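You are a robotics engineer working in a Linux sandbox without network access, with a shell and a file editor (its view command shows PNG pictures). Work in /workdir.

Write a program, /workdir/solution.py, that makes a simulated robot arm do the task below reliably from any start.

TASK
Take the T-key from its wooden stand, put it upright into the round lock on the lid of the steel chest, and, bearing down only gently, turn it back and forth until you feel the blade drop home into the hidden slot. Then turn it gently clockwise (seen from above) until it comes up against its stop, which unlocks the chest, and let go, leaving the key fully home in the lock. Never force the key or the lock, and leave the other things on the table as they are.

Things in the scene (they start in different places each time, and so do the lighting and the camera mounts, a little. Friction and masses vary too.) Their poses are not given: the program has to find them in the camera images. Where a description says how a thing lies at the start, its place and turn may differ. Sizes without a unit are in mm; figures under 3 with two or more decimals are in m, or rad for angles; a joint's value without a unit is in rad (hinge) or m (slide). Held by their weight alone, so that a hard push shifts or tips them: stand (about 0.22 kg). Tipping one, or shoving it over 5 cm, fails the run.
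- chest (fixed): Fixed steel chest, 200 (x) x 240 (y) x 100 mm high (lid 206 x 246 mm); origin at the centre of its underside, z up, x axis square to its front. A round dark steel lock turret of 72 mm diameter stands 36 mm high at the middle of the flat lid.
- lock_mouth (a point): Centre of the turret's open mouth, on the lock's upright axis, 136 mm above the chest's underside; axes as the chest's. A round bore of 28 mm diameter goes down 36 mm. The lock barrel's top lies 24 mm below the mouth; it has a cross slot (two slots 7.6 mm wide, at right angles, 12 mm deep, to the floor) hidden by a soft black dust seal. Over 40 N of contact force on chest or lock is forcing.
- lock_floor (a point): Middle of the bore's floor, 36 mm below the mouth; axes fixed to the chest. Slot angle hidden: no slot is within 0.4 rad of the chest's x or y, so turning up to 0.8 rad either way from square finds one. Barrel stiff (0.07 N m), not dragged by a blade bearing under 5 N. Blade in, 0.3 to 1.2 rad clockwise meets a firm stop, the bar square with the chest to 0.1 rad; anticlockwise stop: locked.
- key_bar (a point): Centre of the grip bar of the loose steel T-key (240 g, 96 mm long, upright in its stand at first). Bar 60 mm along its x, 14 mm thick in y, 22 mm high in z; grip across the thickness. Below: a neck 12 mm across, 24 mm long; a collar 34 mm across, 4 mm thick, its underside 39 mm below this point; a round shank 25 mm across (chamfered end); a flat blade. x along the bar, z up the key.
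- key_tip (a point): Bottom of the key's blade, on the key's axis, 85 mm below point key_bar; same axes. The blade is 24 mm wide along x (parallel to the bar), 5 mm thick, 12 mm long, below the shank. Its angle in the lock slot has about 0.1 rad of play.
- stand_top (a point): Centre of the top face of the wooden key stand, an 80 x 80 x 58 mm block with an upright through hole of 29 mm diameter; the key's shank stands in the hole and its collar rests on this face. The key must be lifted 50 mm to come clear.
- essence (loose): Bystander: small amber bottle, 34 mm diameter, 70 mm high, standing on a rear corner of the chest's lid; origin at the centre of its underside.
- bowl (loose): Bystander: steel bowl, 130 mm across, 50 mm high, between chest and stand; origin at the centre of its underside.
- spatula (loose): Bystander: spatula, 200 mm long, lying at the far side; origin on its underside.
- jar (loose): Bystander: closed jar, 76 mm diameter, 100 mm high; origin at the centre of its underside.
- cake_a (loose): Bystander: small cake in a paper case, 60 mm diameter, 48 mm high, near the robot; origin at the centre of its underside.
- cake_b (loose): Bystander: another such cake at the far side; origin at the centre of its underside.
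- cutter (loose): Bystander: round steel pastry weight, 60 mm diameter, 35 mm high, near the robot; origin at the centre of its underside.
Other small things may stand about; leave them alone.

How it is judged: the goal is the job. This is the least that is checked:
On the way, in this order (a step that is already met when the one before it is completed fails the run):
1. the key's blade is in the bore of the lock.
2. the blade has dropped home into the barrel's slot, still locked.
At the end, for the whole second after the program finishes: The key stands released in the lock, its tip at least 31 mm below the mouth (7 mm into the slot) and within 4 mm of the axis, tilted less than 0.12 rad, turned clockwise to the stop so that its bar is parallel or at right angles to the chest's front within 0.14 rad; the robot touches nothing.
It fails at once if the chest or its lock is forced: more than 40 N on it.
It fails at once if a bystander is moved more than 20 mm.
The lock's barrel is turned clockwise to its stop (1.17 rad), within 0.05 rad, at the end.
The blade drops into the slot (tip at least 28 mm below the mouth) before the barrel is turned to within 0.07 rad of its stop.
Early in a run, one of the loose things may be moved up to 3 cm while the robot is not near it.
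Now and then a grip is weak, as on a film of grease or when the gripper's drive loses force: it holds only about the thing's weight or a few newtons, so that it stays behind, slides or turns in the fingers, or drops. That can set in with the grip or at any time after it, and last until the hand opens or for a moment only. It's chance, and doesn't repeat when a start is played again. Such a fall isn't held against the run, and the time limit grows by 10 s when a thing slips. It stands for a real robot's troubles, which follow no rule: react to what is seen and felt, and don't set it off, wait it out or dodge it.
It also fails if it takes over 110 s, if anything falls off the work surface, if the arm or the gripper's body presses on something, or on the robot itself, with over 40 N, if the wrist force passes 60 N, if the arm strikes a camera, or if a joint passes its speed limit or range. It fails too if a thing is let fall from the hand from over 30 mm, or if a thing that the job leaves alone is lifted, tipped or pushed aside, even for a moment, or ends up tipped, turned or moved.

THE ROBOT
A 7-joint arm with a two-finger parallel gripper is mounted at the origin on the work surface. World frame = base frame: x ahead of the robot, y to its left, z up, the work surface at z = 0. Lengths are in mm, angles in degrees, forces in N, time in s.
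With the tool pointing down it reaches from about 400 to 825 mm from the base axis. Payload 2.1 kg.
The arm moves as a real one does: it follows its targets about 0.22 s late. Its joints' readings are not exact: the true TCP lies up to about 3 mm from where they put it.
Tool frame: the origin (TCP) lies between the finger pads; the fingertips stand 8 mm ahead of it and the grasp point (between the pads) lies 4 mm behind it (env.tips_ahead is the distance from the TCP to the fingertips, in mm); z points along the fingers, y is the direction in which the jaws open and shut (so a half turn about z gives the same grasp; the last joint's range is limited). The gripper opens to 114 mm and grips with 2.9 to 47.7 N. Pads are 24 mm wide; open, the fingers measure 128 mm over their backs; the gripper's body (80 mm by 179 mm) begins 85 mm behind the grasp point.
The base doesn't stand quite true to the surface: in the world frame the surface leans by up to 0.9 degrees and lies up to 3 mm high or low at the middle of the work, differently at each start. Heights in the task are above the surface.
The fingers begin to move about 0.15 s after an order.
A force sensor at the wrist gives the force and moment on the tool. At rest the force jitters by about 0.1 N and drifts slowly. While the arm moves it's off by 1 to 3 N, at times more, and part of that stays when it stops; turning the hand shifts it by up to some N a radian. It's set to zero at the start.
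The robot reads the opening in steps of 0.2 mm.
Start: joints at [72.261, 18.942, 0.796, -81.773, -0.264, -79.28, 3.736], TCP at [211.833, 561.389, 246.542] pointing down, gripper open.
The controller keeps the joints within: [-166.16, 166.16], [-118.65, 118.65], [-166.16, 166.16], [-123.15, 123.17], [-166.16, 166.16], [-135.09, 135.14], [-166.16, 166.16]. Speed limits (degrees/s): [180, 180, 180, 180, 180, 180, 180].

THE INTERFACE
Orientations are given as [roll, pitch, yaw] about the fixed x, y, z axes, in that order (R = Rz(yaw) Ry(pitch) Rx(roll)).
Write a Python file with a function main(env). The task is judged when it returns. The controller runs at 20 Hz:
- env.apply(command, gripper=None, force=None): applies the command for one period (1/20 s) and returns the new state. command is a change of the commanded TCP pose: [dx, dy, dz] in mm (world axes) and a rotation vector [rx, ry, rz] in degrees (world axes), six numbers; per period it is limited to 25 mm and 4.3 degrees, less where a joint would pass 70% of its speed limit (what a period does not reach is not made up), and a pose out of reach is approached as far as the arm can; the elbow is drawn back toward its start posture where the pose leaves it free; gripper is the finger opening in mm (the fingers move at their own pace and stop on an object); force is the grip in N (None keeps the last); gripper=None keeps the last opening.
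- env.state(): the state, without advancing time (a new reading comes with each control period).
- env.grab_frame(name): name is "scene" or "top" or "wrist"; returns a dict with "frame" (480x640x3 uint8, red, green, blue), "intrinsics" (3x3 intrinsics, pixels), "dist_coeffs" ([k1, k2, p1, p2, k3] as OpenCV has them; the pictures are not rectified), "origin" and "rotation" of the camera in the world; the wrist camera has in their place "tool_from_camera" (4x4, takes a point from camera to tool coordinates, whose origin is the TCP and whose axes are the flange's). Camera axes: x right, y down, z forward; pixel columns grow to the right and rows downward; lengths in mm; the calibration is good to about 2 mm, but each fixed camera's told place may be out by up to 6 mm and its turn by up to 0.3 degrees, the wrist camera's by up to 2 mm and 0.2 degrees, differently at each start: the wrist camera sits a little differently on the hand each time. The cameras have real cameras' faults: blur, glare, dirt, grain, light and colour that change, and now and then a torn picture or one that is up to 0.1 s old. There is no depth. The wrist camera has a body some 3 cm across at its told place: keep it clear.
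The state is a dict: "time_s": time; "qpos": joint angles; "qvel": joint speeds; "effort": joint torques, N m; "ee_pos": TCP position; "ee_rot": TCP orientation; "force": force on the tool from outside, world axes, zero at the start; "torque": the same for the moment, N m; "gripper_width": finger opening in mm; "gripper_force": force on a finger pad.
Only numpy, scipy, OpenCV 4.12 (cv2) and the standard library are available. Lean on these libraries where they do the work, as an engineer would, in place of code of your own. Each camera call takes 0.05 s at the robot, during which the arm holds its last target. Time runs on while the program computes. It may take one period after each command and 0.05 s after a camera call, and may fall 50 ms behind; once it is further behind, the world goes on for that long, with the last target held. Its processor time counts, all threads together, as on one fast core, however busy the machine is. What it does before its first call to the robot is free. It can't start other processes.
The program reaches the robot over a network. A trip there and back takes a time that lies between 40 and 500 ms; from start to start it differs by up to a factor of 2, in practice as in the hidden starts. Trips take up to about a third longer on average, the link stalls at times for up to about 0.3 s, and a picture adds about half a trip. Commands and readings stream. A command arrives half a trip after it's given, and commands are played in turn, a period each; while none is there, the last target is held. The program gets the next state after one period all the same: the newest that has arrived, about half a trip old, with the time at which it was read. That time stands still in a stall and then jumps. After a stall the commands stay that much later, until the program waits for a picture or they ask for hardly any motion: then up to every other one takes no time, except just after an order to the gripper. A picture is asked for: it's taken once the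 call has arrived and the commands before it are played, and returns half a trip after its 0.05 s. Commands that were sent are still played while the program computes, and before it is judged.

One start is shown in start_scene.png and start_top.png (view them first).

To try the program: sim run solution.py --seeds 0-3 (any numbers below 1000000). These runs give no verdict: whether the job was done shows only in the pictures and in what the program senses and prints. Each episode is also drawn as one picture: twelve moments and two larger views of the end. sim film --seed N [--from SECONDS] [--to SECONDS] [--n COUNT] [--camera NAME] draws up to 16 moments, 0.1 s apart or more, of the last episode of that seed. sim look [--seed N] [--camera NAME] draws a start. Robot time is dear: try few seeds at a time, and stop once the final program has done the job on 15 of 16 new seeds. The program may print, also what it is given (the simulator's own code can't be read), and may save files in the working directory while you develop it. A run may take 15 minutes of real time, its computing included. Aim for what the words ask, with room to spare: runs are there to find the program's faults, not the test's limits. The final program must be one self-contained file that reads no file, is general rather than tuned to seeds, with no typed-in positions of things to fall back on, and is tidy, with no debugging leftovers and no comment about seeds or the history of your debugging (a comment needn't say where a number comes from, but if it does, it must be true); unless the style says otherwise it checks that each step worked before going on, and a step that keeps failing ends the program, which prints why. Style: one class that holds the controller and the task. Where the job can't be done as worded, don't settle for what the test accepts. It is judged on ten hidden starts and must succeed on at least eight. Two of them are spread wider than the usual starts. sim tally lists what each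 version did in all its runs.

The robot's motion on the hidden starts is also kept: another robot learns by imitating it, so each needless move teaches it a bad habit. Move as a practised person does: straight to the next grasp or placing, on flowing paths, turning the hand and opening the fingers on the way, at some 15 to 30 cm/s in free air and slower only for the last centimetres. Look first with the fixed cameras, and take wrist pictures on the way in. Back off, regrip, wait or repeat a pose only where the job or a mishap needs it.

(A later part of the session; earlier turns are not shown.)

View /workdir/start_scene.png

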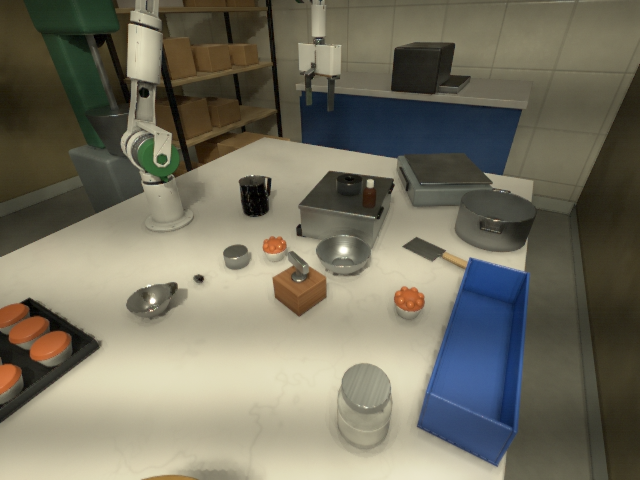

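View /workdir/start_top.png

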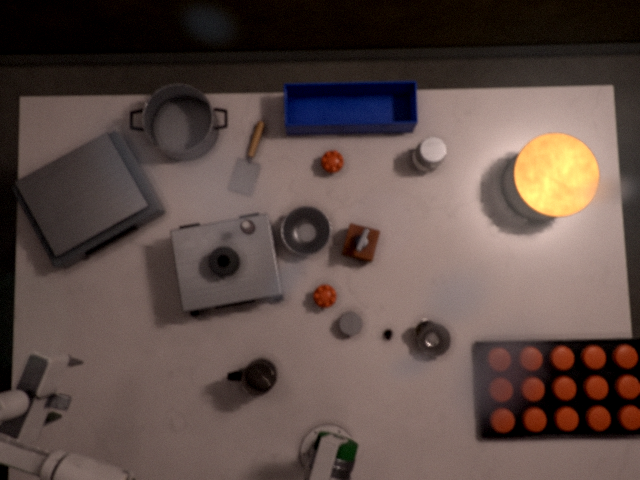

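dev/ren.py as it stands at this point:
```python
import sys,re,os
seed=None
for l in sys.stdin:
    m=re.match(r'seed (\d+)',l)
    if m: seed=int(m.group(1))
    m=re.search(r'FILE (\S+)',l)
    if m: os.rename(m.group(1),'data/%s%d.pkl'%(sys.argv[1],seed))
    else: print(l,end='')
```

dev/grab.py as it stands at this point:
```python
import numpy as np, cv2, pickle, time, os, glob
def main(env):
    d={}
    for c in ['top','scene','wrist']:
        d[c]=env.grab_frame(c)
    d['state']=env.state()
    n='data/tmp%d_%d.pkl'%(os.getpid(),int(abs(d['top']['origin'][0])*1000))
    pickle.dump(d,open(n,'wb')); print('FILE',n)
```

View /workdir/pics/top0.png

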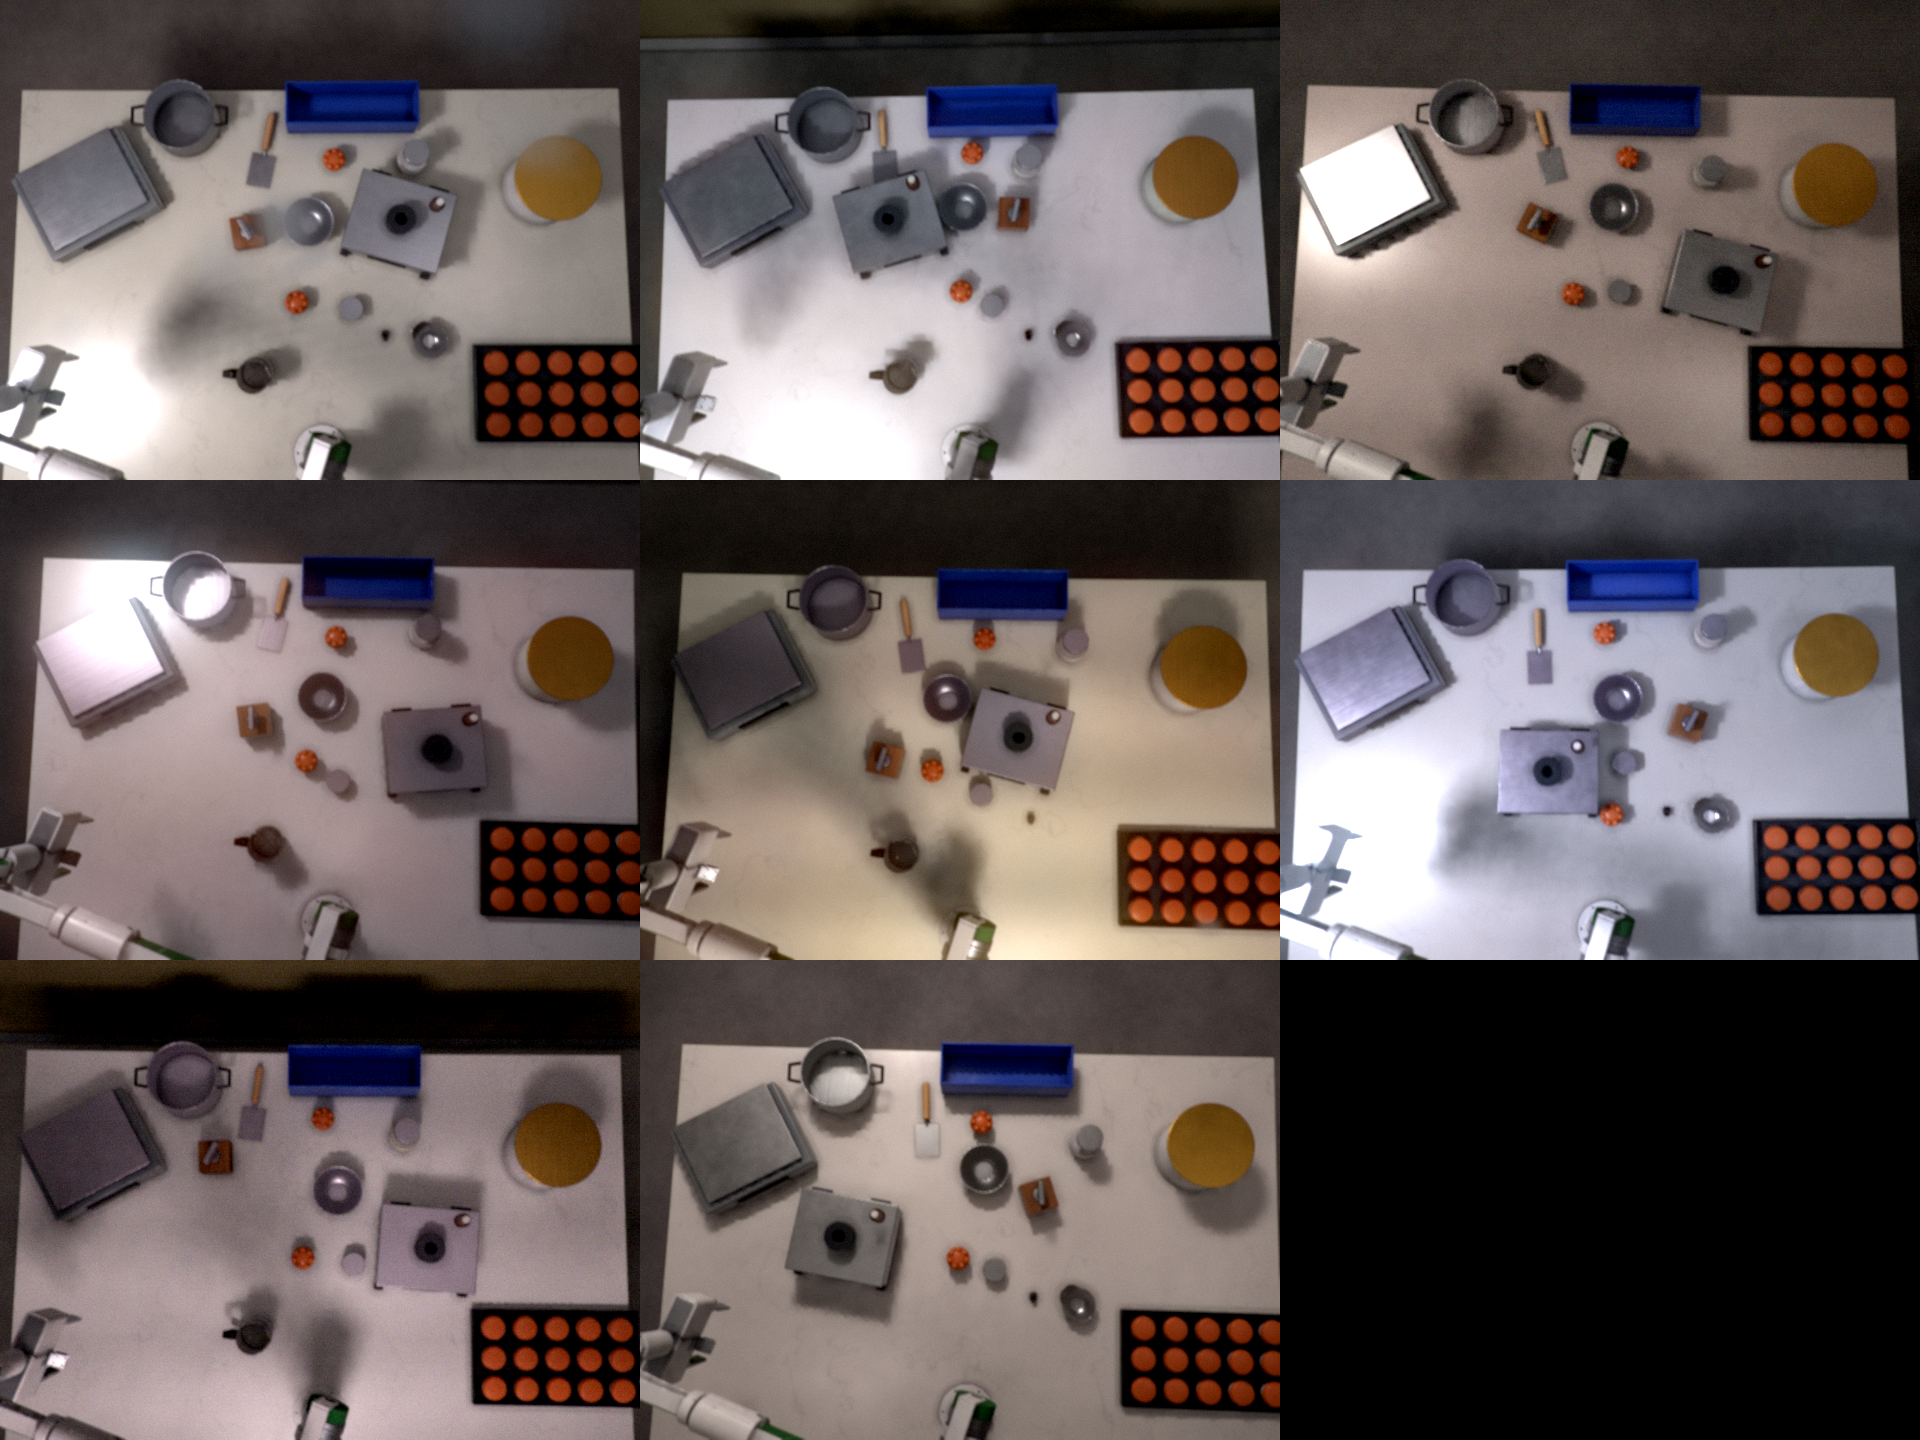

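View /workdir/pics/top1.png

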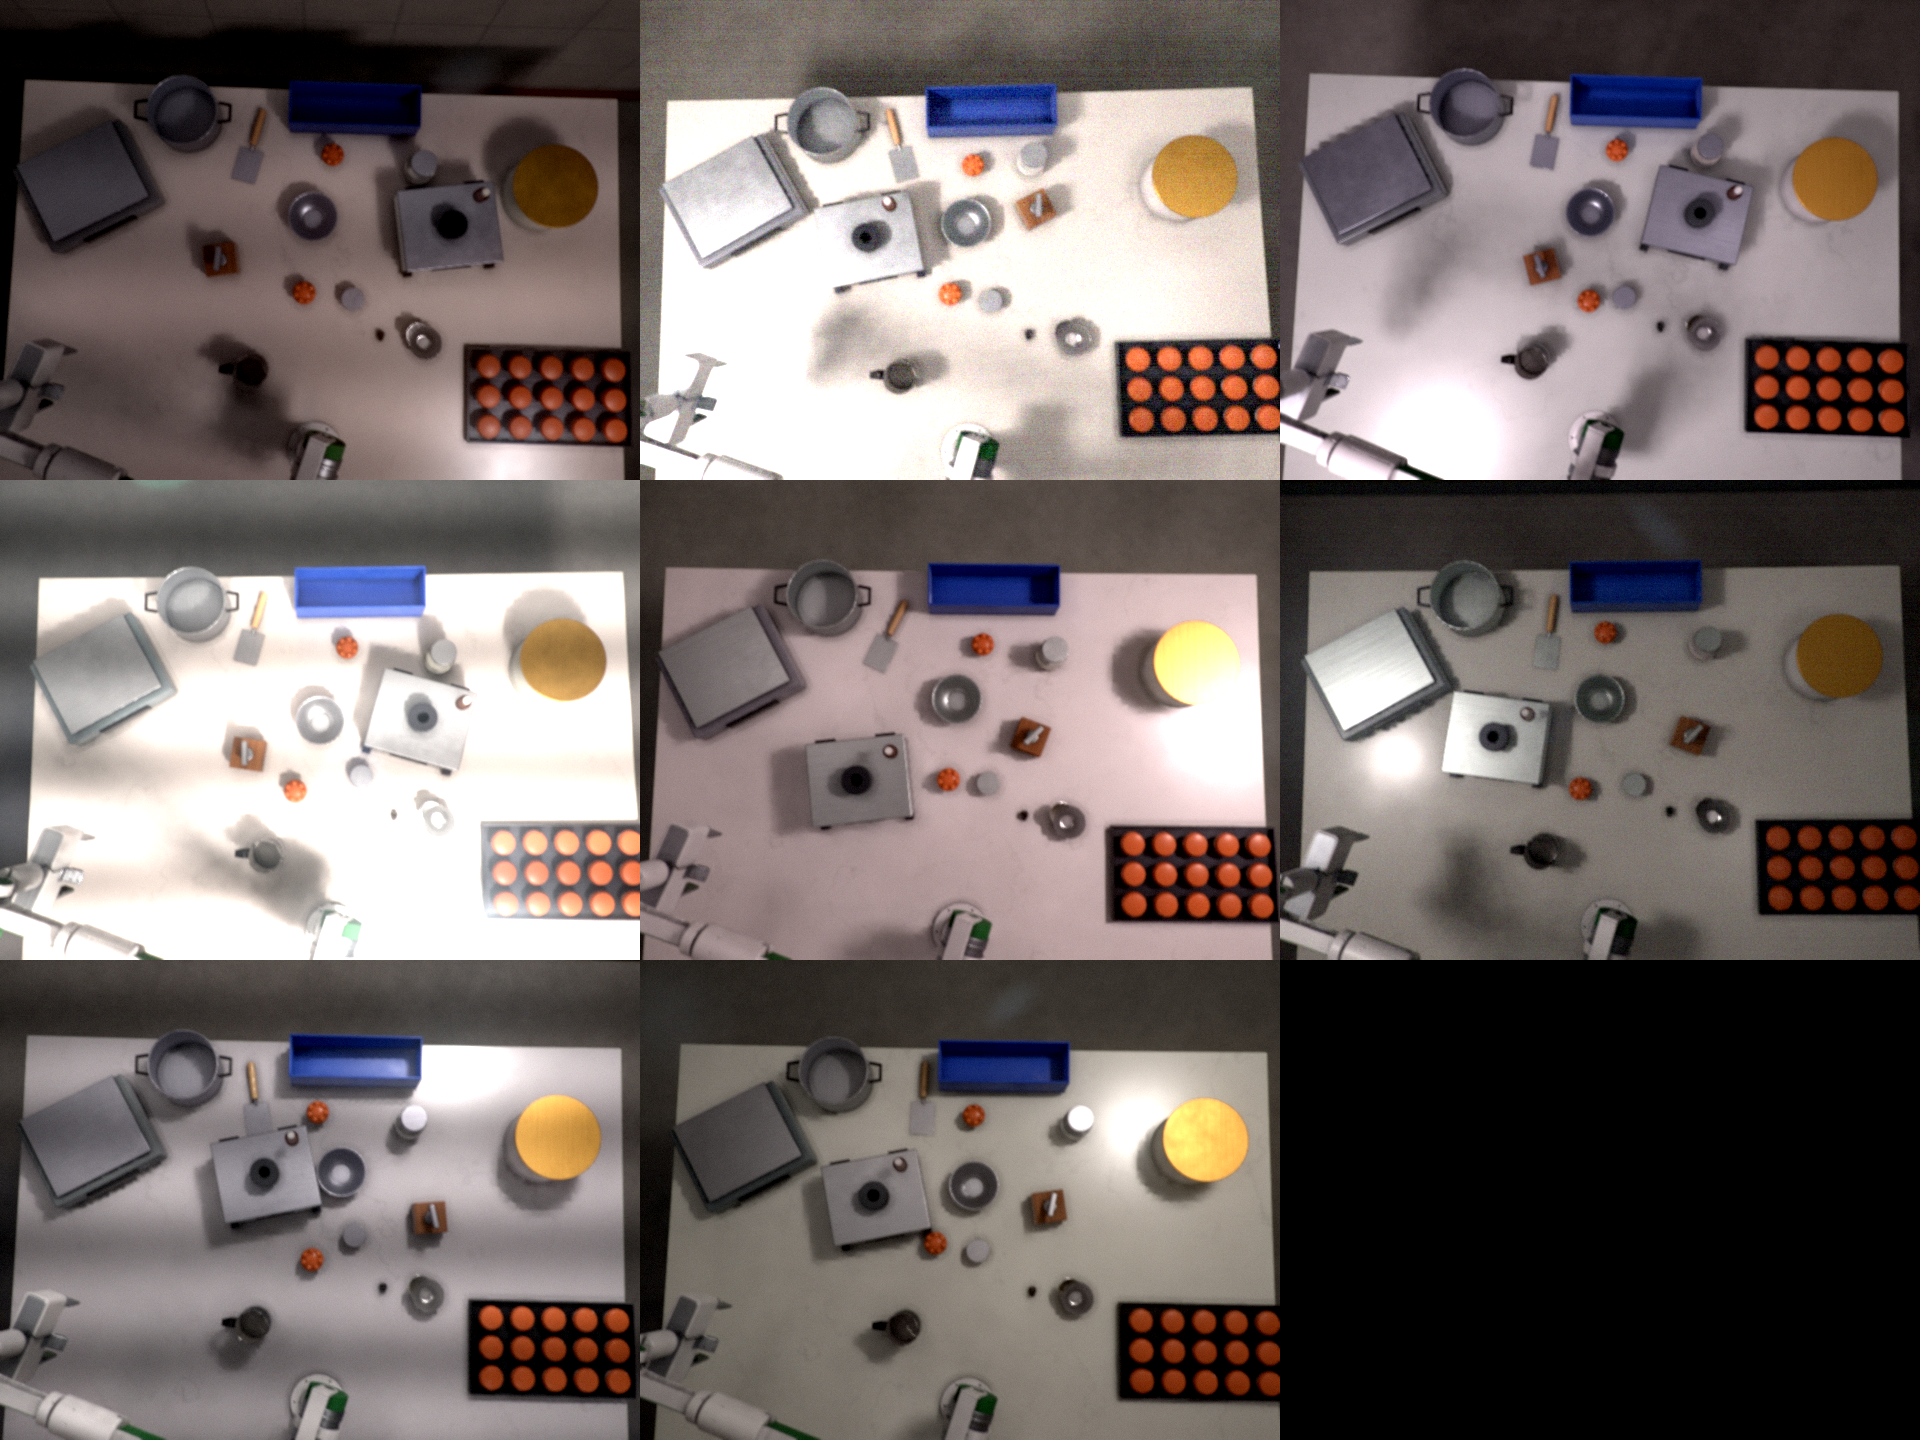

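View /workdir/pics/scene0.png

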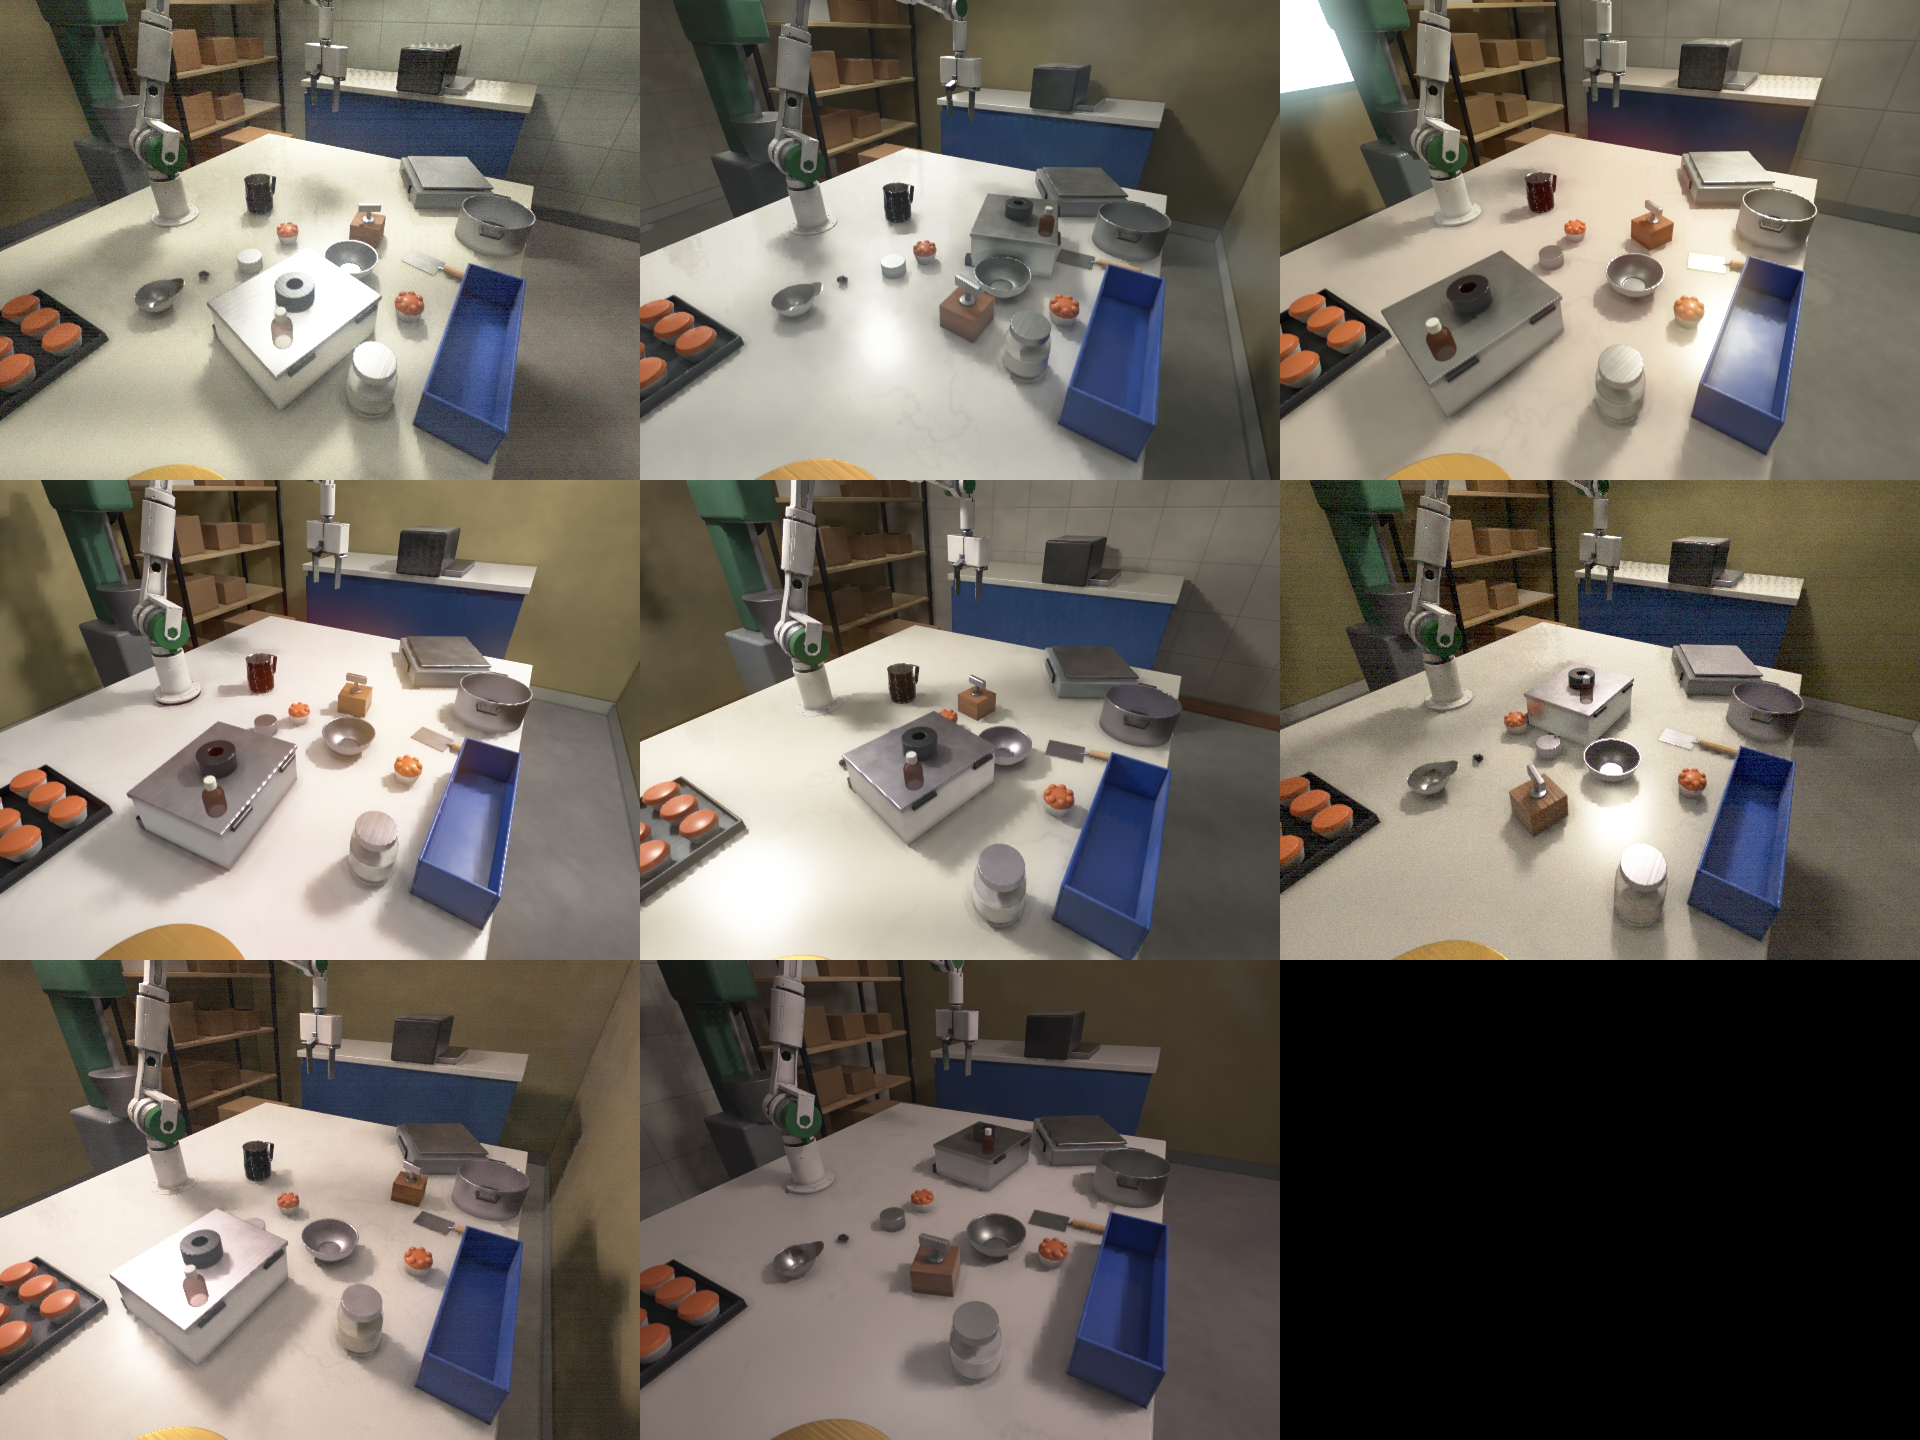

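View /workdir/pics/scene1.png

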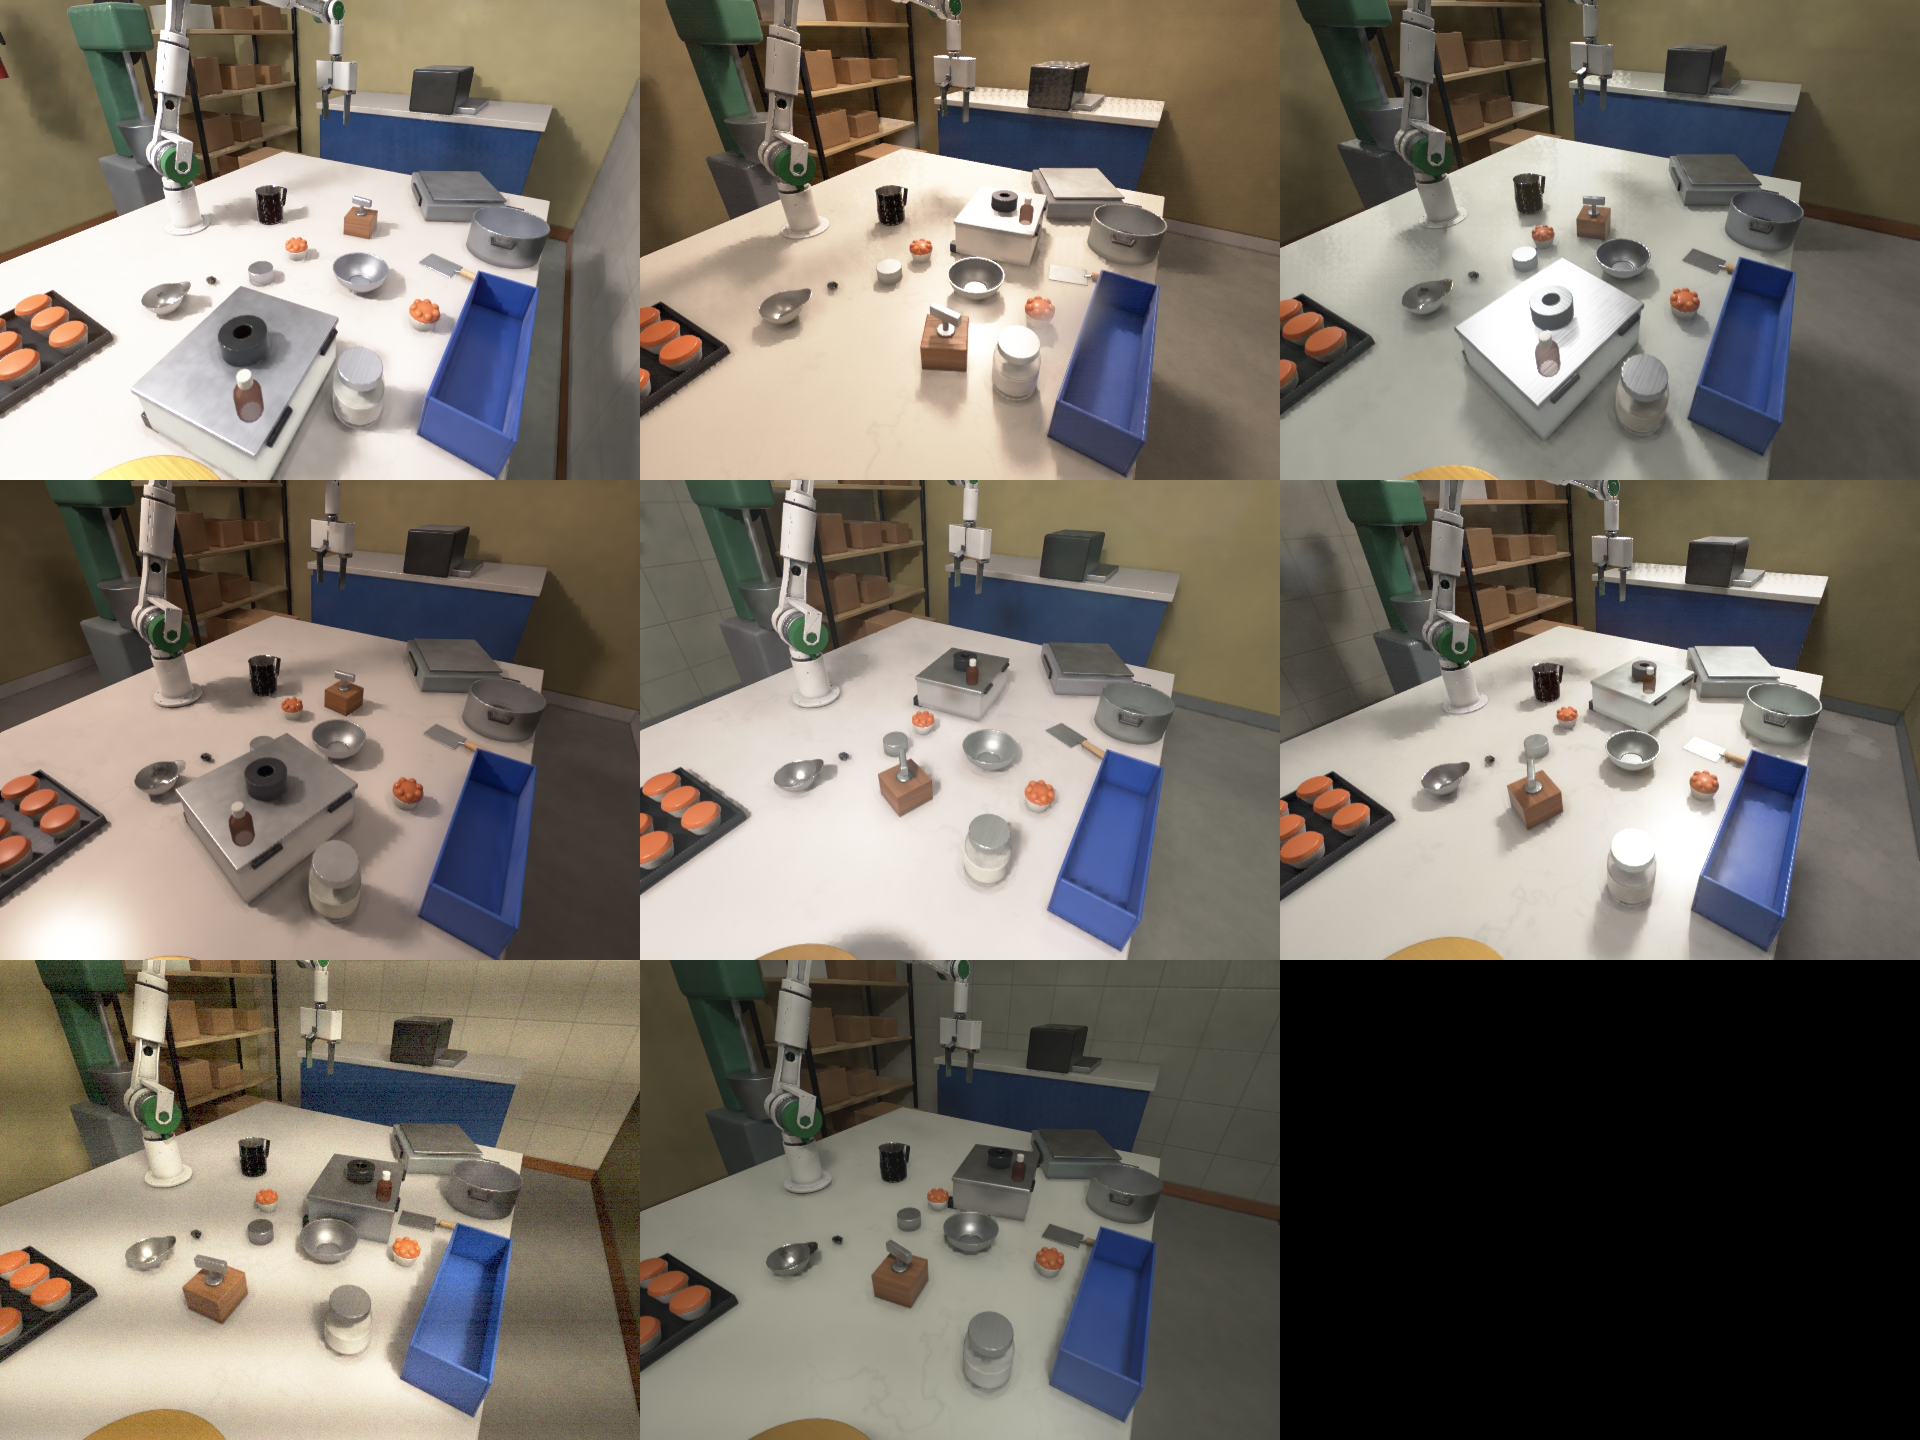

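```bash
cd /workdir; cat > dev/coarse.py <<'E'
import numpy as np, cv2, pickle, time
from scipy.spatial.transform import Rotation as Rot
def view(f, T=None):
    if 'origin' in f:
        R=Rot.from_euler('xyz',f['rotation'],degrees=True).as_matrix(); o=np.array(f['origin'])
    else:
        M=T@np.array(f['tool_from_camera']); R=M[:3,:3]; o=M[:3,3]
    return dict(img=f['frame'],K=np.array(f['intrinsics']),d=np.array(f['dist_coeffs']),R=R,o=o)
def project(v,P):
    c=(P-v['o'])@v['R']; n=c[...,:2]/c[...,2:]
    r2=(n*n).sum(-1,keepdims=True); d=v['d']
    n=n*(1+r2*(d[0]+r2*(d[1]+r2*d[4])))
    return n*[v['K'][0,0],v['K'][1,1]]+v['K'][:2,2]
def plan(v,lo,hi,z,step):
    X,Y=np.meshgrid(np.arange(lo[0],hi[0],step),np.arange(lo[1],hi[1],step))
    uv=project(v,np.stack([X,Y,np.full_like(X,z)],-1)).astype(np.float32)
    return cv2.remap(v['img'],uv,None,cv2.INTER_LINEAR,borderMode=cv2.BORDER_REPLICATE)
if __name__=='__main__':
    rows=[]
    for s in range(16):
        d=pickle.load(open(f'data/s{s}.pkl','rb')); v=view(d['top'])
        im=plan(v,(250.,-550.),(950.,550.),58.,3.).astype(np.float32)+8
        im=cv2.GaussianBlur(im,(0,0),0.7)
        l=np.log(im); red=l[...,0]-0.5*(l[...,1]+l[...,2]); red-=np.median(red)
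        rows.append(np.clip(red*200+40,0,255).astype(np.uint8))
    cv2.imwrite('pics/red.png',np.vstack([np.hstack(rows[:8]),np.hstack(rows[8:])]))
E
python3 dev/coarse.py
```

View /workdir/pics/red.png

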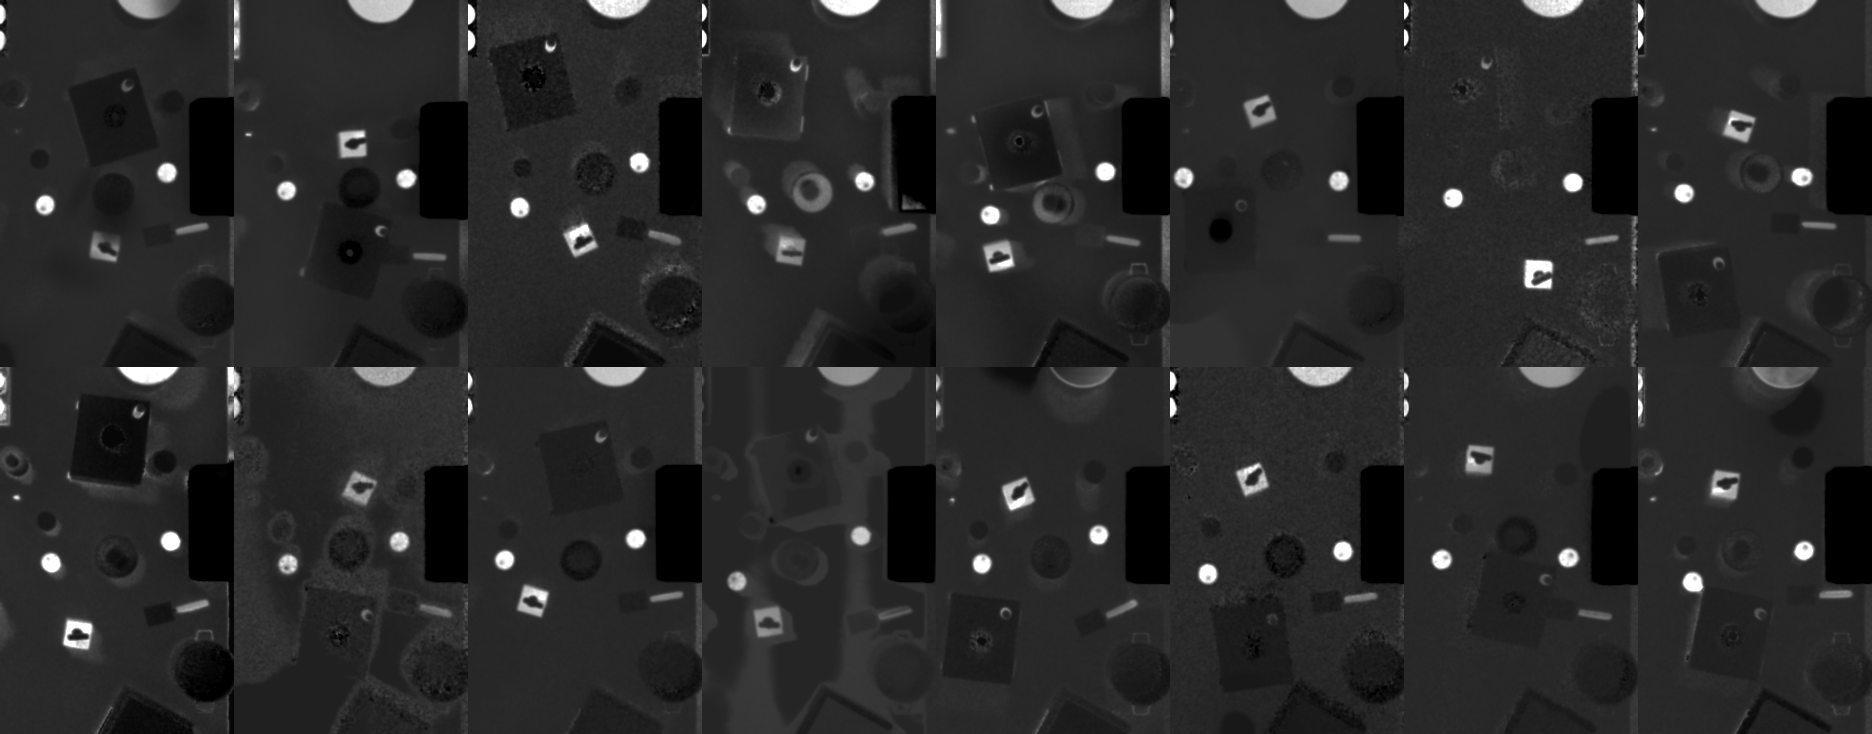

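```bash
cd /workdir; cat > dev/coarse2.py <<'E'
import sys; sys.path.insert(0,'dev')
from coarse import *
from scipy import ndimage
LO=np.array([250.,-600.]); HI=np.array([950.,600.])
def rot2(a): return np.array([[np.cos(a),-np.sin(a)],[np.sin(a),np.cos(a)]])
def redness(im):
    l=np.log(im.astype(np.float32)+8); return l[...,0]-0.5*(l[...,1]+l[...,2])
def sample(im,uv):
    uv=np.asarray(uv,np.float32)
    return cv2.remap(im,uv.reshape(-1,uv.shape[-2],2),None,cv2.INTER_LINEAR,borderMode=cv2.BORDER_REPLICATE).reshape(uv.shape[:-1]+im.shape[2:])
def at(xy,z): return np.concatenate([xy,np.broadcast_to(z,xy.shape[:-1])[...,None]],-1)
def find_stand(v):
    step=3.
    red=cv2.GaussianBlur(redness(plan(v,LO,HI,58.,step)),(0,0),0.7); red=np.maximum(red-np.median(red),0)
    g=np.arange(-18,19)*step; X,Y=np.meshgrid(g,g); best=(-1,)
    for a in np.radians(np.arange(0,90,10)):
        m=np.maximum(abs(X*np.cos(a)+Y*np.sin(a)),abs(Y*np.cos(a)-X*np.sin(a)))
        t=(np.clip((41.5-m)/step,0,1)*np.clip((np.hypot(X,Y)-14)/10,0,1)).astype(np.float32)
        t-=t.mean(); t/=np.linalg.norm(t)
        r=cv2.filter2D(red,-1,t)
        if a==0: sd=np.sqrt(np.maximum(cv2.blur(red*red,t.shape)-cv2.blur(red,t.shape)**2,0)+0.03**2)*t.shape[0]
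        r/=sd
        _,s,_,ij=cv2.minMaxLoc(r)
        if s>best[0]: best=(s,LO+np.array(ij)*step,a,r,ij)
    s,xy,a,r,ij=best
    r=r.copy(); cv2.circle(r,ij,15,0,-1)
    R=redness(v['img'])
    ang=np.radians(np.arange(-90,90,3.)); u=np.stack([np.cos(ang),np.sin(ang)],-1); n=u[:,::-1]*[-1,1]
    t=np.arange(-28,29,4.)
    sc=[]
    off=np.array([(i,j) for i in (-3,0,3) for j in (-3,0,3)])
    def strip(w): return sample(R,project(v,at(xy+off[:,None,None]+u[:,None]*t[:,None]+n[:,None]*w,102.))).mean(-1)
    sc=strip(12)+strip(-12)-strip(3)-strip(-3)
    k=np.unravel_index(sc.argmax(),sc.shape)
    return xy,a,ang[k[1]],s,r.max()
def find_chest(v):
    step=4.
    L=np.log(cv2.cvtColor(v['img'],cv2.COLOR_RGB2GRAY).astype(np.float32)+8)
    L=cv2.GaussianBlur(L,(0,0),0.7)
    P=plan(dict(v,img=L),LO,HI,130.,step)
    g=np.arange(-15,16)*step; r=np.hypot(*np.meshgrid(g,g))
    a=(r<33)*1.; b=((r>42)&(r<58))*1.
    D=cv2.filter2D(P,-1,(b/b.sum()-a/a.sum()).astype(np.float32))
    ii=np.argwhere((D==cv2.dilate(D,np.ones((15,15))))&(D>0.1)); ii=ii[np.argsort(-D[tuple(ii.T)])][:10]
    ang=np.radians(np.arange(-90,90,2.)); t=np.linspace(-.85,.85,12)
    pts=np.array([(sx*103,k*123) for sx in(1,-1) for k in t]+[(k*103,sy*123) for sy in(1,-1) for k in t])
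    nr=np.repeat([(1,0),(-1,0),(0,1),(0,-1)],12,0)
    Rm=np.array([rot2(x) for x in ang]); res=[]
    for i,j in ii:
        c=LO+np.array([j,i])*step
        def S(w): return sample(L,project(v,at(c+np.einsum('aij,nj->ani',Rm,pts+w*nr),100.)))
        e=np.minimum(abs(S(5)-S(-5)),0.25).mean(-1)/.25
        flat=np.minimum(abs(S(-8)-S(-20)),0.25).mean(-1)/.25
        sc=cv2.GaussianBlur((e-flat).astype(np.float32),(1,5),0).ravel()
        res.append((sc.max()*min(D[i,j]/0.4,1),c,ang[sc.argmax()],D[i,j]))
    res.sort(key=lambda x:-x[0])
    return res[0][1],res[0][2],res[0][0],res[1][0]
if __name__=='__main__':
    out=[]
    for s in range(16):
        d=pickle.load(open(f'data/s{s}.pkl','rb')); v=view(d['top'])
        t0=time.process_time();a=find_stand(v);t1=time.process_time();c=find_chest(v);t2=time.process_time()
        print(s,a[0],np.degrees(a[1:3]).round(),np.round(a[3:],2),c[0],np.degrees(c[1]).round(),np.round(c[2:],2),round(t1-t0,3),round(t2-t1,3))
E
python3 dev/coarse2.py
```

```text
0 [565. 192.] [10. 24.] [0.73 0.43] [ 582. -192.] -16.0 [0.67 0.2 ] 0.572 0.132
1 [ 604. -120.] [  0. -12.] [0.86 0.44] [590. 192.] 12.0 [0.26 0.18] 0.586 0.125
2 [586. 171.] [ 70. -30.] [0.78 0.42] [ 442. -300.] -16.0 [0.39 0.12] 0.548 0.122
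3 [514. 201.] [10.  3.] [0.77 0.42] [ 446. -260.] 2.0 [0.41 0.27] 0.492 0.149
4 [439. 219.] [ 80. -18.] [0.83 0.39] [ 498. -120.] -14.0 [0.37 0.21] 0.557 0.141
5 [ 517. -219.] [ 70. -27.] [0.88 0.35] [ 250. -600.] -48.0 [0.14 0.13] 0.482 0.073
6 [652. 273.] [  0. -27.] [0.78 0.4 ] [ 426. -268.] -2.0 [0.29 0.25] 0.38 0.075
7 [ 553. -174.] [20.  6.] [0.86 0.41] [426. 312.] -14.0 [0.33 0.2 ] 0.341 0.069
8 [481. 252.] [10. -3.] [0.87 0.37] [ 578. -324.] 8.0 [0.37 0.17] 0.389 0.072
9 [ 625. -189.] [30.  0.] [0.84 0.37] [554. 236.] 14.0 [0.17 0.15] 0.374 0.069
10 [442. 150.] [20. 18.] [0.85 0.39] [ 586. -244.] -12.0 [0.46 0.19] 0.573 0.153
11 [448. 216.] [80.  0.] [0.84 0.44] [ 534. -224.] -14.0 [0.27 0.16] 0.551 0.12
12 [ 493. -171.] [ 70. -48.] [0.79 0.44] [382. 260.] 4.0 [0.24 0.11] 0.345 0.067
13 [ 496. -216.] [ 70. -45.] [0.87 0.38] [494. 268.] -6.0 [0.27 0.17] 0.382 0.072
14 [ 475. -276.] [10. 12.] [0.8  0.42] [570. 148.] 12.0 [0.45 0.23] 0.37 0.077
15 [ 511. -201.] [ 10. -12.] [0.8  0.49] [ 250. -520.] -48.0 [0.25 0.22] 0.611 0.162
```

```bash
cd /workdir; cat > dev/coarse2.py <<'E'
import sys; sys.path.insert(0,'dev')
from coarse import view,project
import numpy as np, cv2, pickle, time
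cv2.setNumThreads(1)
LO=np.array([200.,-620.]); HI=np.array([950.,620.])
def redness(im):
    l=np.log(im.astype(np.float32)+8); return l[...,0]-0.5*(l[...,1]+l[...,2])
def sample(im,uv):
    uv=np.asarray(uv,np.float32)
    return cv2.remap(im,uv.reshape(-1,uv.shape[-2],2),None,cv2.INTER_LINEAR,borderMode=cv2.BORDER_REPLICATE).reshape(uv.shape[:-1]+im.shape[2:])
def at(xy,z): return np.concatenate([xy,np.broadcast_to(z,xy.shape[:-1])[...,None]],-1)
def grid(lo,hi,step): return np.stack(np.meshgrid(np.arange(lo[0],hi[0]+1e-6,step),np.arange(lo[1],hi[1]+1e-6,step)),-1)
def turned(xy,a):
    c,s=np.cos(a),np.sin(a); return np.stack([c*xy[...,0]-s*xy[...,1],s*xy[...,0]+c*xy[...,1]],-1)
def spots(v,ch,z,inner,outer,n):
    G=grid(LO,HI,5.); P=sample(ch,project(v,at(G,z)))
    r=np.linalg.norm(grid((-70,-70),(70,70),5.),axis=-1)
    a=(r>=inner[0])&(r<inner[1]); b=(r>=outer[0])&(r<outer[1])
    D=cv2.filter2D(P,-1,(a/a.sum()-b/b.sum()).astype(np.float32))
    pk=D==cv2.dilate(D,np.ones((13,13)))
    o=np.argsort(-D[pk])[:n]
    return G[pk][o],D[pk][o]
def find_stand(v):
    R=cv2.GaussianBlur(redness(v['img']),(0,0),0.8)
    g=grid((-54,-54),(54,54),3.); res=[]
    T=[]
    for a in np.radians(np.arange(0,90,7.5)):
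        T.append((a,(np.clip((41.5-abs(turned(g,-a)).max(-1))/3,0,1)*np.clip((np.linalg.norm(g,axis=-1)-14)/10,0,1)).astype(np.float32)))
    for c in spots(v,R,58.,(20,40),(55,70),8)[0]:
        P=sample(R,project(v,at(c+grid((-72,-72),(72,72),3.),58.)))
        b=[]
        for a,t in T:
            _,s,_,ij=cv2.minMaxLoc(cv2.matchTemplate(P,t,cv2.TM_CCOEFF_NORMED)); b.append((s,c+np.array(ij)*3.-18,a))
        res.append(max(b,key=lambda x:x[0]))
    res.sort(key=lambda x:-x[0]); s,xy,a=res[0]
    ang=np.radians(np.arange(-90,90,3.)); t=np.arange(-28,29,4.)
    off=grid((-3,-3),(3,3),3.).reshape(-1,1,1,2)
    def strip(w): return sample(R,project(v,at(xy+off+turned(np.stack([t,t*0+w],-1),ang[:,None]),102.))).mean(-1)
    sc=strip(12)+strip(-12)-strip(3)-strip(-3)
    return xy,a,ang[sc.max(0).argmax()],s,res[1][0]
def find_chest(v):
    L=cv2.GaussianBlur(np.log(cv2.cvtColor(v['img'],cv2.COLOR_RGB2GRAY).astype(np.float32)+8),(0,0),0.8)
    ang=np.radians(np.arange(-90,90,2.)); t=np.linspace(-.85,.85,14); w=np.arange(-9,10,3.)
    res=[]
    for c,dk in zip(*spots(v,-L,130.,(0,33),(44,62),10)):
        P=sample(L,project(v,at(c+grid((-180,-180),(180,180),3.),100.)))
        G=np.dstack([cv2.Sobel(P,-1,1,0),cv2.Sobel(P,-1,0,1)])/8
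        G/=np.linalg.norm(G,axis=-1,keepdims=True)+0.02
        sc=0
        for q,(h,l) in enumerate([(103,123),(123,103)]):
            A=ang[:,None,None,None]+q*np.pi/2
            p=np.stack(np.broadcast_arrays(np.array([h,-h])[None,:,None]+w[:,None,None],t*l),-1)
            g=turned(sample(G,turned(p,A)/3+60),-A)
            sc=sc+(abs(g[...,0])-2*abs(g[...,1])).mean((-1,-2)).max(-1)/2
        res.append((sc.max()*min(dk/0.3,1),c,ang[sc.argmax()],dk))
    res.sort(key=lambda x:-x[0])
    return res[0][1],res[0][2],res[0][0],res[1][0],res[0][3]
if __name__=='__main__':
    for s in range(16):
        d=pickle.load(open(f'data/s{s}.pkl','rb')); v=view(d['top'])
        t0=time.process_time();a=find_stand(v);t1=time.process_time();c=find_chest(v);t2=time.process_time()
        print(s,a[0],np.degrees(a[1:3]).round(),np.round(a[3:],2),c[0],np.degrees(c[1]).round(),np.round(c[2:],2),round(t1-t0,3),round(t2-t1,3))
E
python3 dev/coarse2.py
```

```text
0 [562. 192.] [ 7. 27.] [0.74 0.35] [ 585. -195.] -14.0 [ 0.49 -0.04  1.44] 0.252 0.065
1 [ 605. -120.] [ 82. -12.] [0.88 0.47] [590. 190.] 16.0 [0.5  0.07 1.17] 0.24 0.065
2 [587. 170.] [ 68. -33.] [0.8  0.34] [ 440. -300.] -14.0 [0.51 0.04 1.87] 0.245 0.084
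3 [515. 200.] [7. 3.] [0.77 0.35] [ 445. -260.] 6.0 [0.6  0.02 1.82] 0.381 0.066
4 [437. 217.] [ 75. -18.] [0.84 0.48] [ 500. -120.] -14.0 [0.49 0.06 1.34] 0.244 0.061
5 [ 517. -217.] [ 68. -30.] [0.88 0.33] [400. 130.] -2.0 [0.5  0.05 1.22] 0.261 0.06
6 [652. 272.] [  0. -27.] [0.78 0.39] [ 430. -270.] -4.0 [ 0.51 -0.05  1.45] 0.272 0.081
7 [ 553. -172.] [15.  6.] [0.87 0.4 ] [425. 310.] -8.0 [ 0.52 -0.02  1.59] 0.252 0.066
8 [483. 253.] [ 7. -3.] [0.87 0.36] [ 580. -325.] 10.0 [0.34 0.09 2.06] 0.237 0.067
9 [ 625. -190.] [22.  0.] [0.85 0.37] [555. 235.] 10.0 [ 0.47 -0.04  1.31] 0.26 0.065
10 [442. 150.] [15. 18.] [0.86 0.32] [ 585. -245.] -12.0 [0.58 0.07 1.16] 0.259 0.057
11 [448. 215.] [82.  0.] [0.85 0.39] [ 535. -225.] -16.0 [0.51 0.05 0.7 ] 0.244 0.071
12 [ 495. -170.] [ 68. -48.] [0.79 0.31] [385. 260.] 6.0 [0.51 0.01 1.74] 0.359 0.121
13 [ 495. -215.] [ 68. -45.] [0.88 0.35] [495. 270.] -8.0 [0.7  0.01 1.42] 0.28 0.071
14 [ 475. -275.] [ 7. 12.] [0.81 0.4 ] [570. 150.] 12.0 [0.54 0.01 1.3 ] 0.239 0.057
15 [ 510. -200.] [  7. -12.] [0.81 0.39] [520. 245.] 12.0 [ 0.59 -0.    1.44] 0.235 0.07
```

```bash
cd /workdir; (sed -n '/^import numpy/,/^def plan/p' dev/coarse.py | head -n -1; sed -n '/^cv2.setNum/,/^if __name__/p' dev/coarse2.py | head -n -1; cat <<'E'
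import os
class B:
    def __init__(s,env):
        s.env=env; s.st=env.state(); s.p=s.st['ee_pos'].copy(); s.R=Rot.from_euler('xyz',s.st['ee_rot'],degrees=True); s.log=[]; s.pics=[]; s.tag=''
    def step(s,p,R,g=None,f=None):
        s.st=s.env.apply(np.r_[p-s.p,(R*s.R.inv()).as_rotvec(degrees=True)],gripper=g,force=f); s.p=np.array(p,float); s.R=R
        s.log.append(dict(s.st,cp=s.p,cr=R.as_euler('xyz',degrees=True),tag=s.tag))
    def move(s,p,yaw,T,g=None):
        p0=s.p.copy(); R0=s.R; R1=Rot.from_euler('xyz',[np.pi,0,yaw]); rv=(R1*R0.inv()).as_rotvec(); n=int(T*20)
        for i in range(1,n+1):
            u=i/n; u=u*u*(3-2*u); s.step(p0+(np.array(p)-p0)*u,Rot.from_rotvec(rv*u)*R0,g)
    def wait(s,n,g=None,f=None):
        for i in range(n): s.step(s.p,s.R,g,f)
    def pic(s,tag):
        f=s.env.grab_frame('wrist'); s.pics.append((tag,f,s.env.state()))
def main(env):
    b=B(env); top=env.grab_frame('top'); v=view(top); k=find_stand(v); c=find_chest(v)
    b.tag='go'; b.move([*k[0],230],k[2],3,50)
    for z in (230,170,135):
        if z<230: b.move([*k[0],z],k[2],.7)
        b.wait(8); b.pic('key')
    b.move([*k[0],270],k[2],.8)
    u=np.array([np.cos(c[1]),np.sin(c[1])])
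    b.move([*(c[0]-30*u),270],c[1],2.5,14); b.wait(8); b.pic('lock')
    b.move([*c[0],245],c[1],.7); b.wait(10); b.pic('lock')
    b.tag='turn'
    b.move(b.p,c[1]+1.2,2.5); b.wait(10); b.pic('lock'); b.move(b.p,c[1]-.3,3); b.wait(10)
    b.tag='down'
    q=c[0]+turned(np.array([-10,70.]),c[1])
    b.move([*q,180],c[1],1.,0); b.move([*q,118],c[1],1.); b.wait(12); f0=b.st['force'][2]
    b.tag='press'
    while b.st['force'][2]-f0<8 and b.p[2]>95: b.step(b.p-[0,0,.15],b.R)
    b.wait(20); b.tag='up'
    for i in range(50): b.step(b.p+[0,0,.1],b.R)
    b.wait(10)
    n='data/tmp%d_%d.pkl'%(os.getpid(),int(abs(top['origin'][0])*1000))
    pickle.dump(dict(log=b.log,pics=b.pics,top=top,k=k,c=c),open(n,'wb')); print('FILE',n)
E
) > dev/probe1.py; sim run dev/probe1.py --seeds 0-2 | python3 dev/ren.py p; python3 -c "import matplotlib; print(matplotlib.__version__)"
```

```text
seed 0: ran (33.54 s, 0.07 s of it while the program computed)
  peaks (forces smoothed over 0.04 s; joint_speed as a share of its limit): {'wrist_N': 12.7, 'joint_speed': 0.23}
  printed:
seed 1: ran (31.87 s)
  peaks (forces smoothed over 0.04 s; joint_speed as a share of its limit): {'wrist_N': 11.08, 'joint_speed': 0.23}
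  printed:
seed 2: ran (33.01 s, 0.07 s of it while the program computed)
  peaks (forces smoothed over 0.04 s; joint_speed as a share of its limit): {'wrist_N': 13.15, 'joint_speed': 0.25}
  printed:
seed 0 drawn, picture: /workdir/pics/film_21_0.png
seed 1 drawn, picture: /workdir/pics/film_21_1.png
seed 2 drawn, picture: /workdir/pics/film_21_2.png
3 run
Traceback (most recent call last):
  File "<string>", line 1, in <module>
    import matplotlib; print(matplotlib.__version__)
    ^^^^^^^^^^^^^^^^^
ModuleNotFoundError: No module named 'matplotlib'
```

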